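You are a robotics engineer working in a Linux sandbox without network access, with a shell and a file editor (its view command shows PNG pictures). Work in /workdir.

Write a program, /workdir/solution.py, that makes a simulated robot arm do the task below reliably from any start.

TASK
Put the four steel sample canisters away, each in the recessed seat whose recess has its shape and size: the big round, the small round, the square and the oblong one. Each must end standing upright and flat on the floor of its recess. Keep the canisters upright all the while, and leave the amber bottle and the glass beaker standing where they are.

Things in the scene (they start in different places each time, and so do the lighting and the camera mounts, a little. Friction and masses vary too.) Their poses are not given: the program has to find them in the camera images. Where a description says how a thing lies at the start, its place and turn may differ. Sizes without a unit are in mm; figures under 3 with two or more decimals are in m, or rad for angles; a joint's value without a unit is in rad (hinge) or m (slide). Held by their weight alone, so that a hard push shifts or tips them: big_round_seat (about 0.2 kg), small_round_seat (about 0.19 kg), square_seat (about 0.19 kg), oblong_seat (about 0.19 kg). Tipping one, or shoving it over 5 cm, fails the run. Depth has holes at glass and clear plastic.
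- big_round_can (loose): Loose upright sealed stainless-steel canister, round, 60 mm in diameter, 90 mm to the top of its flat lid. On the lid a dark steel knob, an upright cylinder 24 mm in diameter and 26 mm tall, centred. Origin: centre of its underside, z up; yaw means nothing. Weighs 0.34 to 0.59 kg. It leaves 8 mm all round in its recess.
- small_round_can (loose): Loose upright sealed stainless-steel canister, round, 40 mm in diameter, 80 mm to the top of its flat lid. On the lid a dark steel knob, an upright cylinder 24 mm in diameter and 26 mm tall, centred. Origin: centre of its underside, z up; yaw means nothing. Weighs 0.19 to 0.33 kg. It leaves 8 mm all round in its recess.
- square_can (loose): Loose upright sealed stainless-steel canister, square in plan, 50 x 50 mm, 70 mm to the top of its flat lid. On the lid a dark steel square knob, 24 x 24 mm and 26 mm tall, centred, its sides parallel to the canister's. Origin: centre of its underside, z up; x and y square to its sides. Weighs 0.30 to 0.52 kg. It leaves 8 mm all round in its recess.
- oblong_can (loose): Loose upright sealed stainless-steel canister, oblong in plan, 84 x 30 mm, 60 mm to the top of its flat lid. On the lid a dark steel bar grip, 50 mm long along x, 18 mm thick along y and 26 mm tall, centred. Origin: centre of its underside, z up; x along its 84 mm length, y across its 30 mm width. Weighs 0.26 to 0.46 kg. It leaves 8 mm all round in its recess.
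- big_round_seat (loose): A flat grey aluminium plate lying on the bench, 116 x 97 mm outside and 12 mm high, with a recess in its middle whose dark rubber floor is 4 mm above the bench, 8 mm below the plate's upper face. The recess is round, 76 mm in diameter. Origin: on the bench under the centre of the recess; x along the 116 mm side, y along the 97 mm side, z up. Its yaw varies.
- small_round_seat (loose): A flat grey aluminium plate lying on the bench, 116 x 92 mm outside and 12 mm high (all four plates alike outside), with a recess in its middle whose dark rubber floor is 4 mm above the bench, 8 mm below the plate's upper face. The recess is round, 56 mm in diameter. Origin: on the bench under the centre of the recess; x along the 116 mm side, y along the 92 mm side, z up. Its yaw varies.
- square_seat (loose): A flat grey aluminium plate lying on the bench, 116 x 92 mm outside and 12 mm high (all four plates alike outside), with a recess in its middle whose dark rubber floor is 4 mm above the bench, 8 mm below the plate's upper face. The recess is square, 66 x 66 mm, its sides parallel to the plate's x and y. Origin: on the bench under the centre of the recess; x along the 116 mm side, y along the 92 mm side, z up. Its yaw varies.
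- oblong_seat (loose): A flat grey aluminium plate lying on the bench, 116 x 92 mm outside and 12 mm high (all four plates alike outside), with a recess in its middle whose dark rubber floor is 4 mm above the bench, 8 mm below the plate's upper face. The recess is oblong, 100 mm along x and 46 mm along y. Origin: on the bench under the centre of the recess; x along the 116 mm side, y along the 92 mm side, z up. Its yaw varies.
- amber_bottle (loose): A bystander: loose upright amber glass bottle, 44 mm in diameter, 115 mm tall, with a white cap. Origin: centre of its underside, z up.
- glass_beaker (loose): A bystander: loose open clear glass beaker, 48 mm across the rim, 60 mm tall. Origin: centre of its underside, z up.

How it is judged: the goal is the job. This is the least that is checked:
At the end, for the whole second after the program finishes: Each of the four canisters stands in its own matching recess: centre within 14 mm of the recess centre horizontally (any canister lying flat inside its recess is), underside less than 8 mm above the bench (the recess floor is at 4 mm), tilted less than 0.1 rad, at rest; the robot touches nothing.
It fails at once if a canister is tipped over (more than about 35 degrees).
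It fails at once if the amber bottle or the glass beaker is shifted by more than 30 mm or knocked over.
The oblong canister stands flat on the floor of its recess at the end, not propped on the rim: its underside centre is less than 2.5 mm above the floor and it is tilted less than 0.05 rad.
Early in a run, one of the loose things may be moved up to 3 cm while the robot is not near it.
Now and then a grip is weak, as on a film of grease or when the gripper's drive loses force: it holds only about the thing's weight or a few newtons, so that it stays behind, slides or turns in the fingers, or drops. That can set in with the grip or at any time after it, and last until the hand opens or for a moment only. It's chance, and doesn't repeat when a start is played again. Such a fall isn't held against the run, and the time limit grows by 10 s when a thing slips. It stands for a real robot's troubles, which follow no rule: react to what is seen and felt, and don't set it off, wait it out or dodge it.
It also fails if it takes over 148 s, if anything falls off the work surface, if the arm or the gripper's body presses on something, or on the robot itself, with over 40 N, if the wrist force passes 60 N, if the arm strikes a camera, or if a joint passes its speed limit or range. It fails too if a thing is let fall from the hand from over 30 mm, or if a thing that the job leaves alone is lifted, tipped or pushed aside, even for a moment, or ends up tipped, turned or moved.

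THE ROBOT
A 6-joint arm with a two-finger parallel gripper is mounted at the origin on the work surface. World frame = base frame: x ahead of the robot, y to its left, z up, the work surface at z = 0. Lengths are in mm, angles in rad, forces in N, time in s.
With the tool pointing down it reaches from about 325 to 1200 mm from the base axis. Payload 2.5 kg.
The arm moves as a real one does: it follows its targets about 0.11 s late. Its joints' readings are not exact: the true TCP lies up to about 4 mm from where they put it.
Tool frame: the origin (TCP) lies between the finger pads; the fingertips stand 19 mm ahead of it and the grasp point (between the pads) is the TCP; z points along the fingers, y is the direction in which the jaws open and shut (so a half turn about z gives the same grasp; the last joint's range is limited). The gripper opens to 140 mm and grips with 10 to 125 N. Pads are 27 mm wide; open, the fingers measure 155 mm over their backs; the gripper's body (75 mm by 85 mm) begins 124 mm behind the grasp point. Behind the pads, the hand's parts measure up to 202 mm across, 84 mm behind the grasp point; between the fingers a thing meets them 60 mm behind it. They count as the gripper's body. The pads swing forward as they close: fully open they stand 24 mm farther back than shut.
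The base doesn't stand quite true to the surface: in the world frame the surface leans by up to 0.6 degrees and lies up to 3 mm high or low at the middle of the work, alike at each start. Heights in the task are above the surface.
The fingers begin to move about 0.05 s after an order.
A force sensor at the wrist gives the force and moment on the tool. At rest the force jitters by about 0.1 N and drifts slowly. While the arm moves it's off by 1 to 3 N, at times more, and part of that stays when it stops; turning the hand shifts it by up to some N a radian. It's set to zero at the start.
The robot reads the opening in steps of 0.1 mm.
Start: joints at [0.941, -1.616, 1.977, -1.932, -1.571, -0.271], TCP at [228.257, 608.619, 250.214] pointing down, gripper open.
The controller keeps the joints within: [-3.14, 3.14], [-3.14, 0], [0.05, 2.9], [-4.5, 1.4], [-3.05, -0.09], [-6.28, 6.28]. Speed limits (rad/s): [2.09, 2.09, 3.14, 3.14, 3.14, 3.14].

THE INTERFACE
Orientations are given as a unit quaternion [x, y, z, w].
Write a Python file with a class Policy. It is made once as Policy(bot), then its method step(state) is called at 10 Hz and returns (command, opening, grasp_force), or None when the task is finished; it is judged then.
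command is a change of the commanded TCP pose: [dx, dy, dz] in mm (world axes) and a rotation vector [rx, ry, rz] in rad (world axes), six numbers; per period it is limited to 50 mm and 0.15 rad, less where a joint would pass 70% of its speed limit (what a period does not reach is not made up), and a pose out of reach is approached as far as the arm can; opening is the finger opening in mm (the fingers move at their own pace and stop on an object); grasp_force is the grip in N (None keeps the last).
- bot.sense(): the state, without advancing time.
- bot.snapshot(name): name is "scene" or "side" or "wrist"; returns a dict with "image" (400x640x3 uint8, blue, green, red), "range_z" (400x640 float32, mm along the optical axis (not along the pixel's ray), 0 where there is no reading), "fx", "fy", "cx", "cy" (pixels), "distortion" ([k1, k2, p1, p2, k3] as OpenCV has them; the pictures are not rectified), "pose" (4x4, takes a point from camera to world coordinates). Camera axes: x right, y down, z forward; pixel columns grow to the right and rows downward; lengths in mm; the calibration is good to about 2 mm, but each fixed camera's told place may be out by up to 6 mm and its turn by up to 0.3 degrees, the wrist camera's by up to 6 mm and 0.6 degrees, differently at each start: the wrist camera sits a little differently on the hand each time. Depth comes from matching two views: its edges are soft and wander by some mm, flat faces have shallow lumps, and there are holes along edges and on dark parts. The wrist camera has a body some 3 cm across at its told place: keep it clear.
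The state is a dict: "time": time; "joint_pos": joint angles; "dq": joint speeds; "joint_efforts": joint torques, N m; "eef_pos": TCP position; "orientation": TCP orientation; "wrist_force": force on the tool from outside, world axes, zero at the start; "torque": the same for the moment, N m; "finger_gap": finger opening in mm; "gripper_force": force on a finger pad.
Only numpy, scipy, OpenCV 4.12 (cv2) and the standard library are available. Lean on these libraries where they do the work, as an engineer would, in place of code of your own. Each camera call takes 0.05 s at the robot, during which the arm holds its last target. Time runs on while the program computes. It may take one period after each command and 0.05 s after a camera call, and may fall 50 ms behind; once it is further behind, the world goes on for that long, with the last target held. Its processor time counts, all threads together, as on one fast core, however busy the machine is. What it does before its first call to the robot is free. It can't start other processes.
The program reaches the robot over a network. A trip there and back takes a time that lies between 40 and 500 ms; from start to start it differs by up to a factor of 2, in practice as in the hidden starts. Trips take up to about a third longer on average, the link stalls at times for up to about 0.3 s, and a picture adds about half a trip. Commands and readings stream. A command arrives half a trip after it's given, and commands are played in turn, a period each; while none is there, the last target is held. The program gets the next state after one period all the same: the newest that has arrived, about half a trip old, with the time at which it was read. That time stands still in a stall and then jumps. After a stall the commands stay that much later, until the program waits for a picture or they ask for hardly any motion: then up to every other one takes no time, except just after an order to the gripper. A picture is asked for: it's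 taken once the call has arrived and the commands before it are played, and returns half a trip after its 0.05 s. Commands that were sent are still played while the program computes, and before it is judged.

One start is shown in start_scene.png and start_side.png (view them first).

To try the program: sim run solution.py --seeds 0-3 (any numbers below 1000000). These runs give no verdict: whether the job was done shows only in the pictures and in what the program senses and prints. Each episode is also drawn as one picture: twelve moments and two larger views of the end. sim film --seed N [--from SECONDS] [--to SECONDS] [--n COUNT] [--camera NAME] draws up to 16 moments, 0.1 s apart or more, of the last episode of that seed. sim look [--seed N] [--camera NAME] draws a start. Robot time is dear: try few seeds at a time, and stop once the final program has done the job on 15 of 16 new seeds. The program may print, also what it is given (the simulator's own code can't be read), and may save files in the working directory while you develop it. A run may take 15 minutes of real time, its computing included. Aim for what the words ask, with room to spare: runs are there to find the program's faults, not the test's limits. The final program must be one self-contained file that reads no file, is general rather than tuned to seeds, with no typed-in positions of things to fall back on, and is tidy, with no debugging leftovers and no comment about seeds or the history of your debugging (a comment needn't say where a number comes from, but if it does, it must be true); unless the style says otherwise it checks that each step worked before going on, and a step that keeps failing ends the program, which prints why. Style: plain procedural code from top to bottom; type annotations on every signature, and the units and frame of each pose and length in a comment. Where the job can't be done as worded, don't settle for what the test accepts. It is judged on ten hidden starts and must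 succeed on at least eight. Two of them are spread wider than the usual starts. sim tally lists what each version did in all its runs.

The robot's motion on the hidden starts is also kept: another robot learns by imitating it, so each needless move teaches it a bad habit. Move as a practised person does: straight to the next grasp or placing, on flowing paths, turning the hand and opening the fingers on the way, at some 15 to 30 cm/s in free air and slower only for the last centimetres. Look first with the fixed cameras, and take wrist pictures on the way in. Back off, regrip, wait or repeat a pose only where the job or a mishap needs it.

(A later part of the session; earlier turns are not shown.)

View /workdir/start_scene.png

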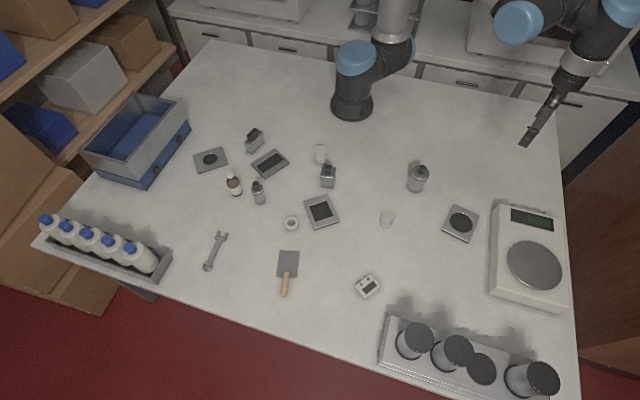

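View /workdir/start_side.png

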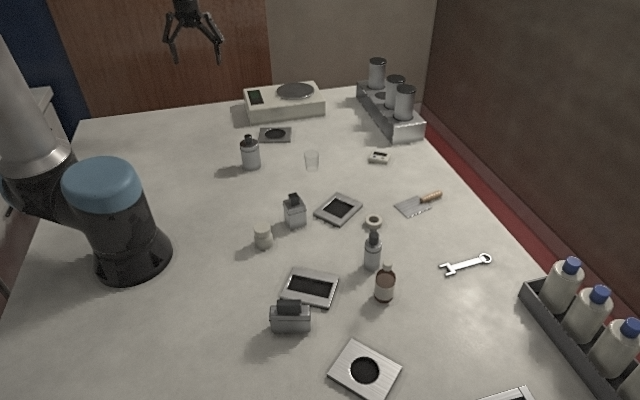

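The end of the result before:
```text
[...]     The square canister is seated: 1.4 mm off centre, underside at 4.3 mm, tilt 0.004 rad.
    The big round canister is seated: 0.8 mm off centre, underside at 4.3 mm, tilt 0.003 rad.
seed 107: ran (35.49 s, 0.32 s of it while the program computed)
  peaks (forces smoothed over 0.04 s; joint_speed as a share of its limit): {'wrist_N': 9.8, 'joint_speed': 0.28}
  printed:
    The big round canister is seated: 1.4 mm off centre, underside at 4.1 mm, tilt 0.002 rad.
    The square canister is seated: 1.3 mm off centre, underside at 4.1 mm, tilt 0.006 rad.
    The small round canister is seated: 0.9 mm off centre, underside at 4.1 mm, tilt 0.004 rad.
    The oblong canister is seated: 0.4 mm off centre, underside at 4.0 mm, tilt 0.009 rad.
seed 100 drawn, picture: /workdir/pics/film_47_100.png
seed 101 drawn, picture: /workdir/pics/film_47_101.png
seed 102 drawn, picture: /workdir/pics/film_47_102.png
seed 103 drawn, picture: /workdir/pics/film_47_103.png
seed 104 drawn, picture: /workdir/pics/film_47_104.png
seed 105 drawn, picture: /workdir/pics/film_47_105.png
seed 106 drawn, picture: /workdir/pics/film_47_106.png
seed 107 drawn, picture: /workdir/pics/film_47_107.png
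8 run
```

```bash
cd /workdir; sim run solution.py --seeds 108-115 | tee -a final.txt; python3 - <<'E'
import cv2,glob,numpy as np
F=[cv2.imread(glob.glob(f'pics/film_*_{s}.png')[0]) for s in range(100,116)]
r=[cv2.resize(f[675:,600:],(480,364)) for f in F]
cv2.imwrite('a.png',np.vstack([np.hstack(r[k:k+4]) for k in range(0,16,4)]))
r=[cv2.resize(np.hstack([f[60:170,70:240],f[510:620,970:1140]]),None,fx=1.85,fy=1.85,interpolation=cv2.INTER_CUBIC) for f in F];r+=[r[0]*0]*2
cv2.imwrite('b.png',np.vstack([np.hstack(r[k:k+3]) for k in range(0,18,3)]))
E
sim tally | tail -8
```

View /workdir/a.png

View /workdir/b.png

```text
seed 108: ran (31.37 s, 0.35 s of it while the program computed)
  peaks (forces smoothed over 0.04 s; joint_speed as a share of its limit): {'wrist_N': 10.33, 'joint_speed': 0.29}
  printed:
    The small round canister is seated: 0.6 mm off centre, underside at 4.2 mm, tilt 0.009 rad.
    The big round canister is seated: 1.0 mm off centre, underside at 4.1 mm, tilt 0.003 rad.
    The oblong canister is seated: 0.4 mm off centre, underside at 4.1 mm, tilt 0.011 rad.
    The square canister is seated: 1.8 mm off centre, underside at 4.1 mm, tilt 0.007 rad.
seed 109: ran (31.18 s, 0.33 s of it while the program computed)
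  peaks (forces smoothed over 0.04 s; joint_speed as a share of its limit): {'wrist_N': 5.88, 'joint_speed': 0.28}
  printed:
    The oblong canister is seated: 0.2 mm off centre, underside at 3.8 mm, tilt 0.007 rad.
    The big round canister is seated: 0.7 mm off centre, underside at 3.8 mm, tilt 0.001 rad.
    The square canister is seated: 0.7 mm off centre, underside at 3.8 mm, tilt 0.003 rad.
    The small round canister is seated: 0.2 mm off centre, underside at 3.8 mm, tilt 0.002 rad.
seed 110: ran (31.75 s, 0.27 s of it while the program computed)
  peaks (forces smoothed over 0.04 s; joint_speed as a share of its limit): {'wrist_N': 15.34, 'joint_speed': 0.32}
  printed:
    The oblong canister is seated: 0.8 mm off centre, underside at 4.1 mm, tilt 0.015 rad.
    The big round canister is seated: 0.7 mm off centre, underside at 4.0 mm, tilt 0.003 rad.
    The small round canister is seated: 0.8 mm off centre, underside at 4.1 mm, tilt 0.004 rad.
    The square canister is seated: 2.1 mm off centre, underside at 4.1 mm, tilt 0.006 rad.
seed 111: ran (38.18 s, 0.3 s of it while the program computed)
  peaks (forces smoothed over 0.04 s; joint_speed as a share of its limit): {'wrist_N': 8.04, 'joint_speed': 0.32}
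  printed:
    The big round canister is seated: 0.6 mm off centre, underside at 3.8 mm, tilt 0.002 rad.
    The small round canister is seated: 0.4 mm off centre, underside at 3.9 mm, tilt 0.002 rad.
    The square canister is seated: 1.9 mm off centre, underside at 3.9 mm, tilt 0.005 rad.
    The oblong canister is seated: 1.0 mm off centre, underside at 3.8 mm, tilt 0.005 rad.
seed 112: ran (39.11 s, 0.27 s of it while the program computed)
  peaks (forces smoothed over 0.04 s; joint_speed as a share of its limit): {'wrist_N': 15.61, 'joint_speed': 0.35}
  printed:
    The square canister is seated: 1.8 mm off centre, underside at 4.1 mm, tilt 0.006 rad.
    The oblong canister is seated: 0.5 mm off centre, underside at 3.9 mm, tilt 0.008 rad.
    The big round canister is seated: 0.1 mm off centre, underside at 4.1 mm, tilt 0.003 rad.
    The small round canister is seated: 1.0 mm off centre, underside at 4.1 mm, tilt 0.008 rad.
seed 113: ran (32.38 s, 0.28 s of it while the program computed)
  peaks (forces smoothed over 0.04 s; joint_speed as a share of its limit): {'wrist_N': 9.61, 'joint_speed': 0.35}
  printed:
    The oblong canister is seated: 0.6 mm off centre, underside at 4.0 mm, tilt 0.017 rad.
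    The big round canister is seated: 1.0 mm off centre, underside at 4.1 mm, tilt 0.000 rad.
    The square canister is seated: 2.2 mm off centre, underside at 4.1 mm, tilt 0.008 rad.
    The small round canister is seated: 0.9 mm off centre, underside at 4.1 mm, tilt 0.007 rad.
seed 114: ran (36.2 s, 0.43 s of it while the program computed)
  peaks (forces smoothed over 0.04 s; joint_speed as a share of its limit): {'wrist_N': 12.04, 'joint_speed': 0.33}
  printed:
    The small round canister is seated: 1.1 mm off centre, underside at 4.2 mm, tilt 0.007 rad.
    The square canister is seated: 1.6 mm off centre, underside at 4.2 mm, tilt 0.005 rad.
    The oblong canister is seated: 0.8 mm off centre, underside at 4.1 mm, tilt 0.010 rad.
    The big round canister is seated: 0.1 mm off centre, underside at 4.2 mm, tilt 0.003 rad.
seed 115: ran (37.83 s, 0.22 s of it while the program computed)
  peaks (forces smoothed over 0.04 s; joint_speed as a share of its limit): {'wrist_N': 5.96, 'joint_speed': 0.33}
  printed:
    The big round canister is seated: 1.2 mm off centre, underside at 3.9 mm, tilt 0.001 rad.
    The small round canister is seated: 1.4 mm off centre, underside at 3.9 mm, tilt 0.005 rad.
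    20.3 s, square canister: it slipped out of the fingers
    The square canister is seated: 1.1 mm off centre, underside at 3.9 mm, tilt 0.005 rad.
    The oblong canister is seated: 0.9 mm off centre, underside at 3.8 mm, tilt 0.013 rad.
seed 108 drawn, picture: /workdir/pics/film_55_108.png
seed 109 drawn, picture: /workdir/pics/film_55_109.png
seed 110 drawn, picture: /workdir/pics/film_55_110.png
seed 111 drawn, picture: /workdir/pics/film_55_111.png
seed 112 drawn, picture: /workdir/pics/film_55_112.png
seed 113 drawn, picture: /workdir/pics/film_55_113.png
seed 114 drawn, picture: /workdir/pics/film_55_114.png
seed 115 drawn, picture: /workdir/pics/film_55_115.png
8 run
version 3, dev.py: 3 runs, on seeds 1-3; peak wrist force 24 N, highest fall 0 mm, largest shift of a thing to be left alone 0 mm
version 4, dev.py: 6 runs, on seeds 4-9; peak wrist force 18 N, highest fall 0 mm, largest shift of a thing to be left alone 0 mm
version 5, dev_inj.py: 3 runs, on seeds 10-12; peak wrist force 61 N, highest fall 24 mm, largest shift of a thing to be left alone 0 mm
version 6, dev_inj.py: 2 runs, on seeds 11-12; peak wrist force 62 N, highest fall 19 mm, largest shift of a thing to be left alone 0 mm
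version 7, dev_inj.py: 1 runs, on seeds 12; peak wrist force 62 N, highest fall 0 mm, largest shift of a thing to be left alone 0 mm
version 8, dev_inj.py: 1 runs, on seeds 12; peak wrist force 54 N, highest fall 0 mm, largest shift of a thing to be left alone 0 mm
version 9, probe.py: 16 runs, on seeds 20-35; peak wrist force 0 N, highest fall 0 mm, largest shift of a thing to be left alone 0 mm
version 10, solution.py as it stands: 16 runs, on seeds 100-115; peak wrist force 23 N, highest fall 0 mm, largest shift of a thing to be left alone 0 mm
```

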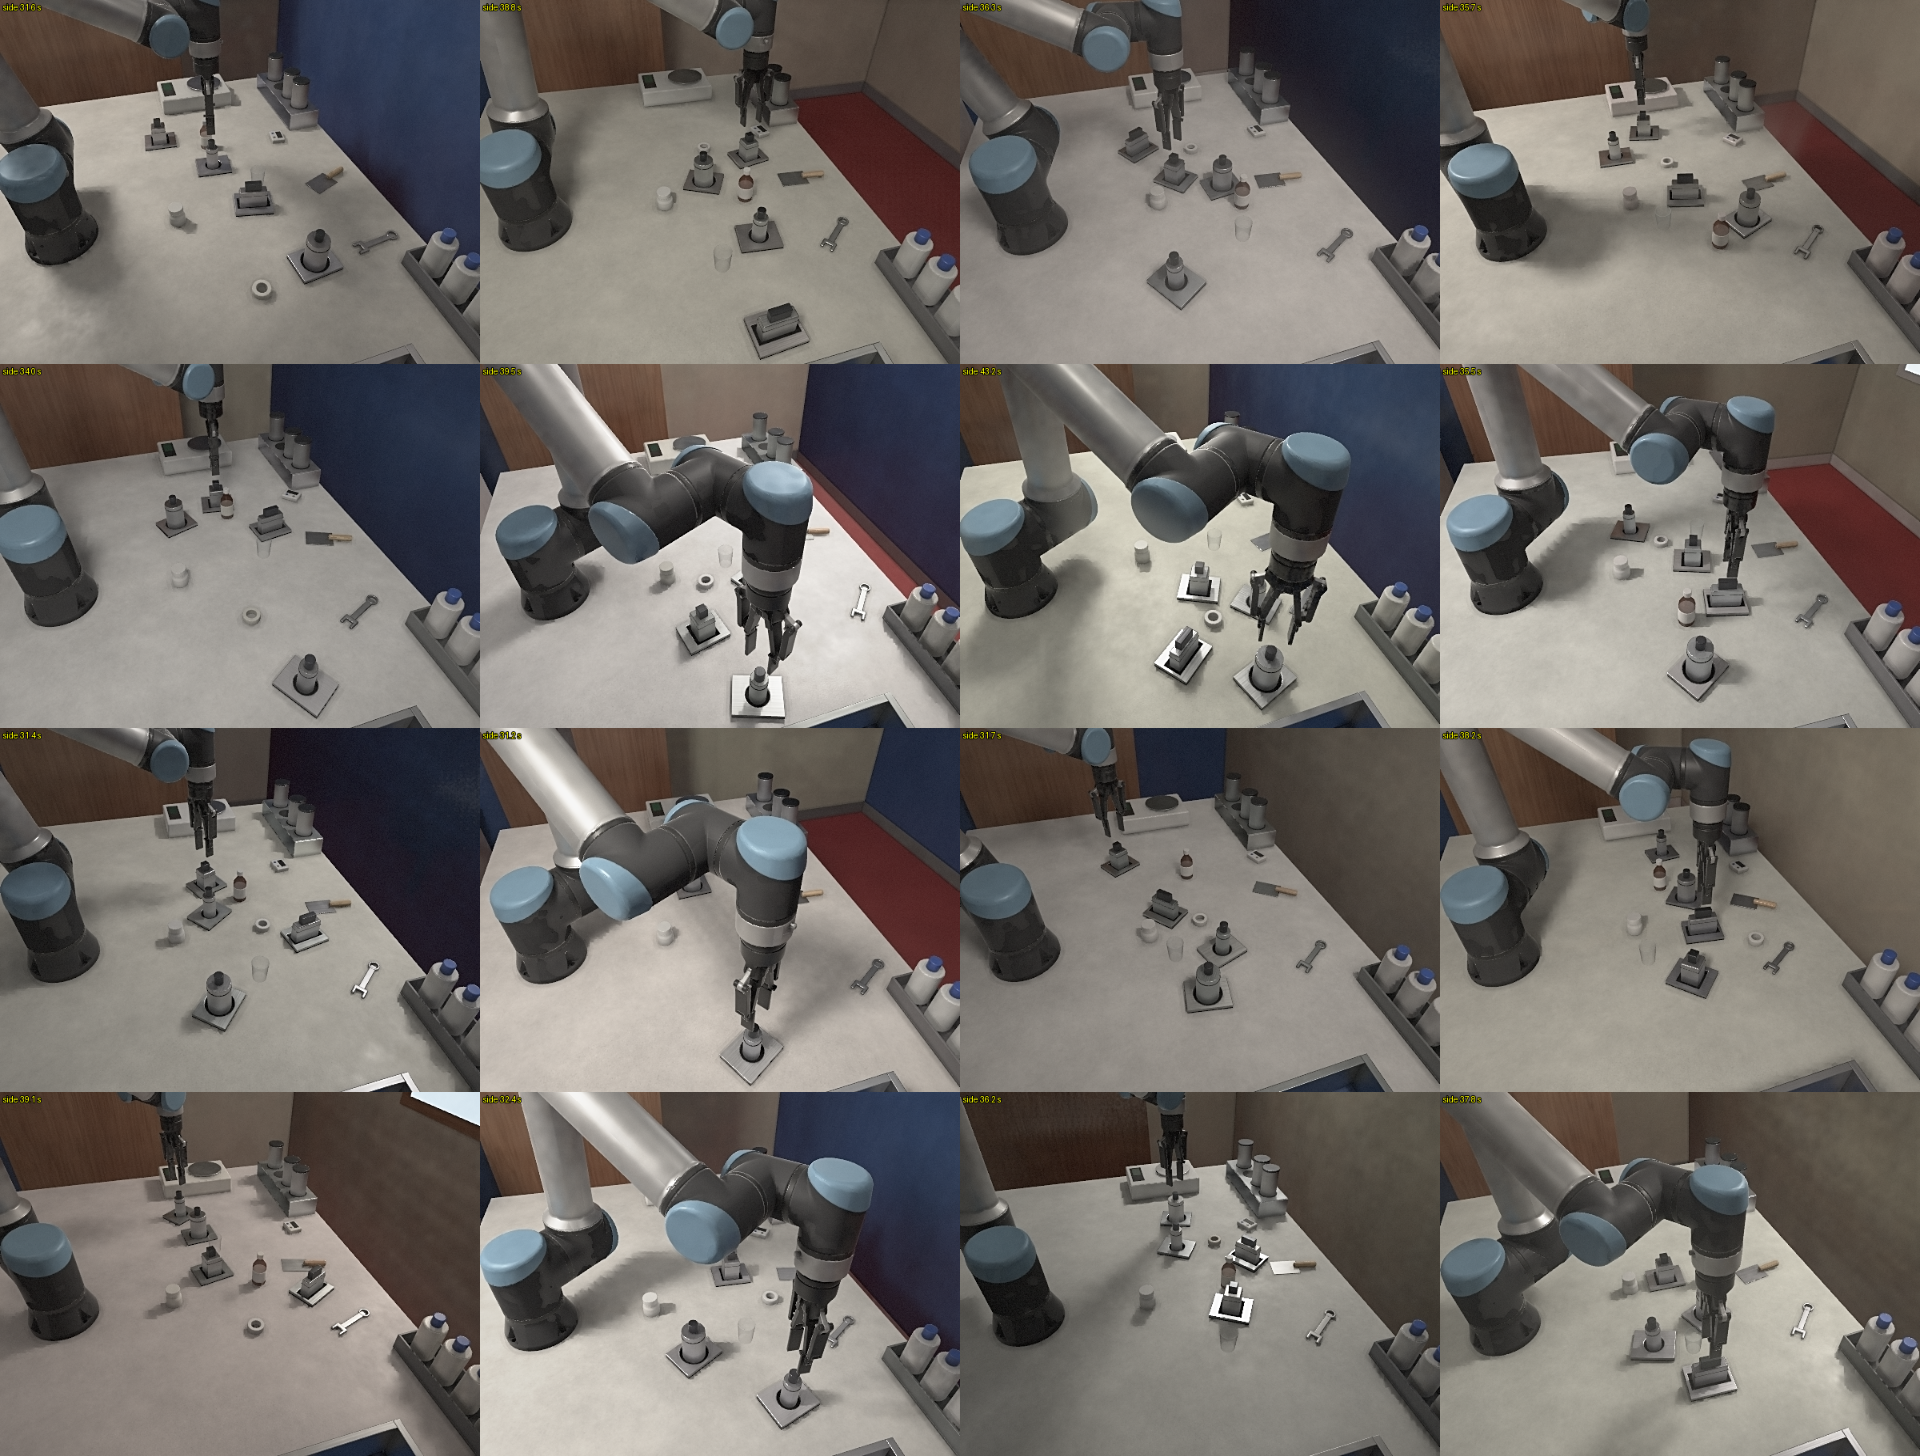

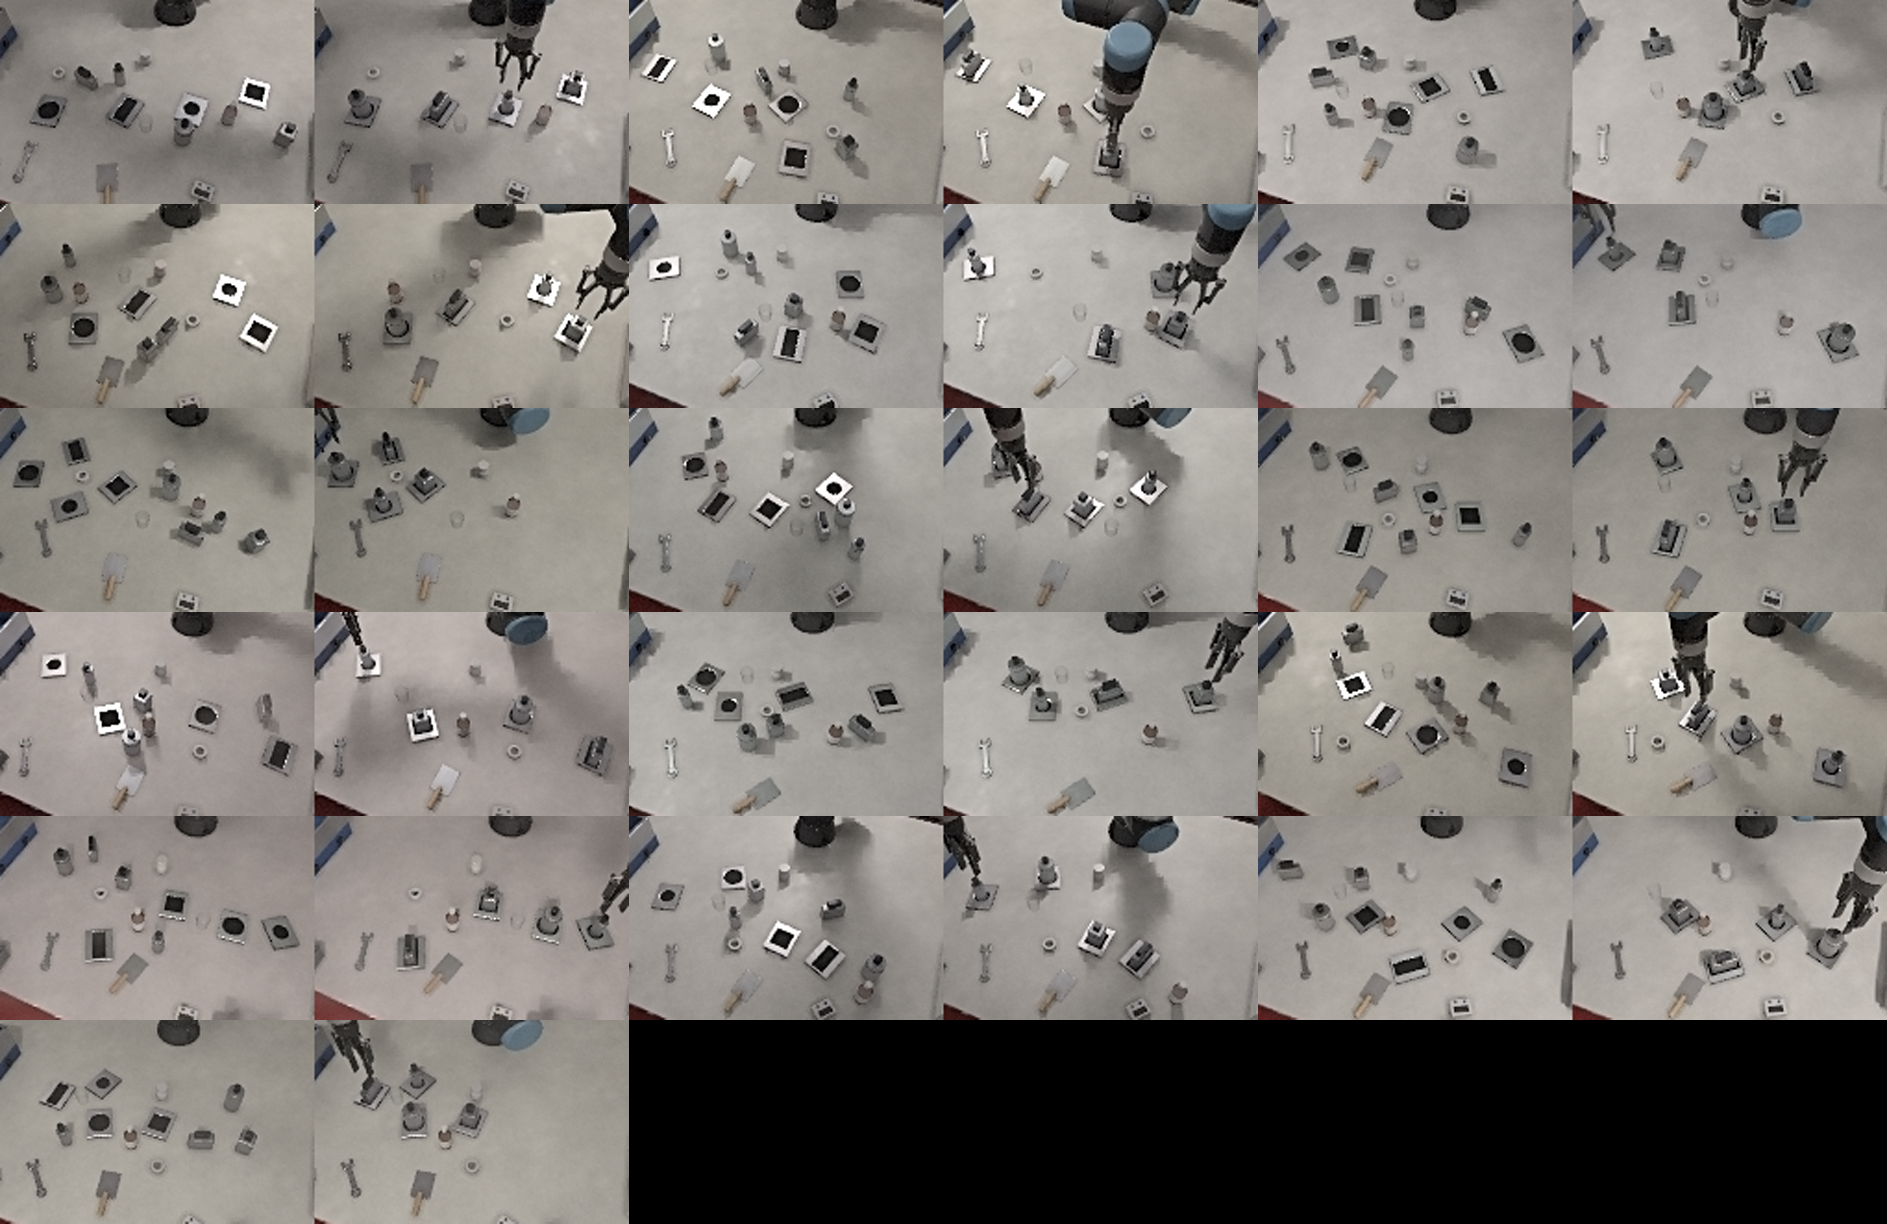

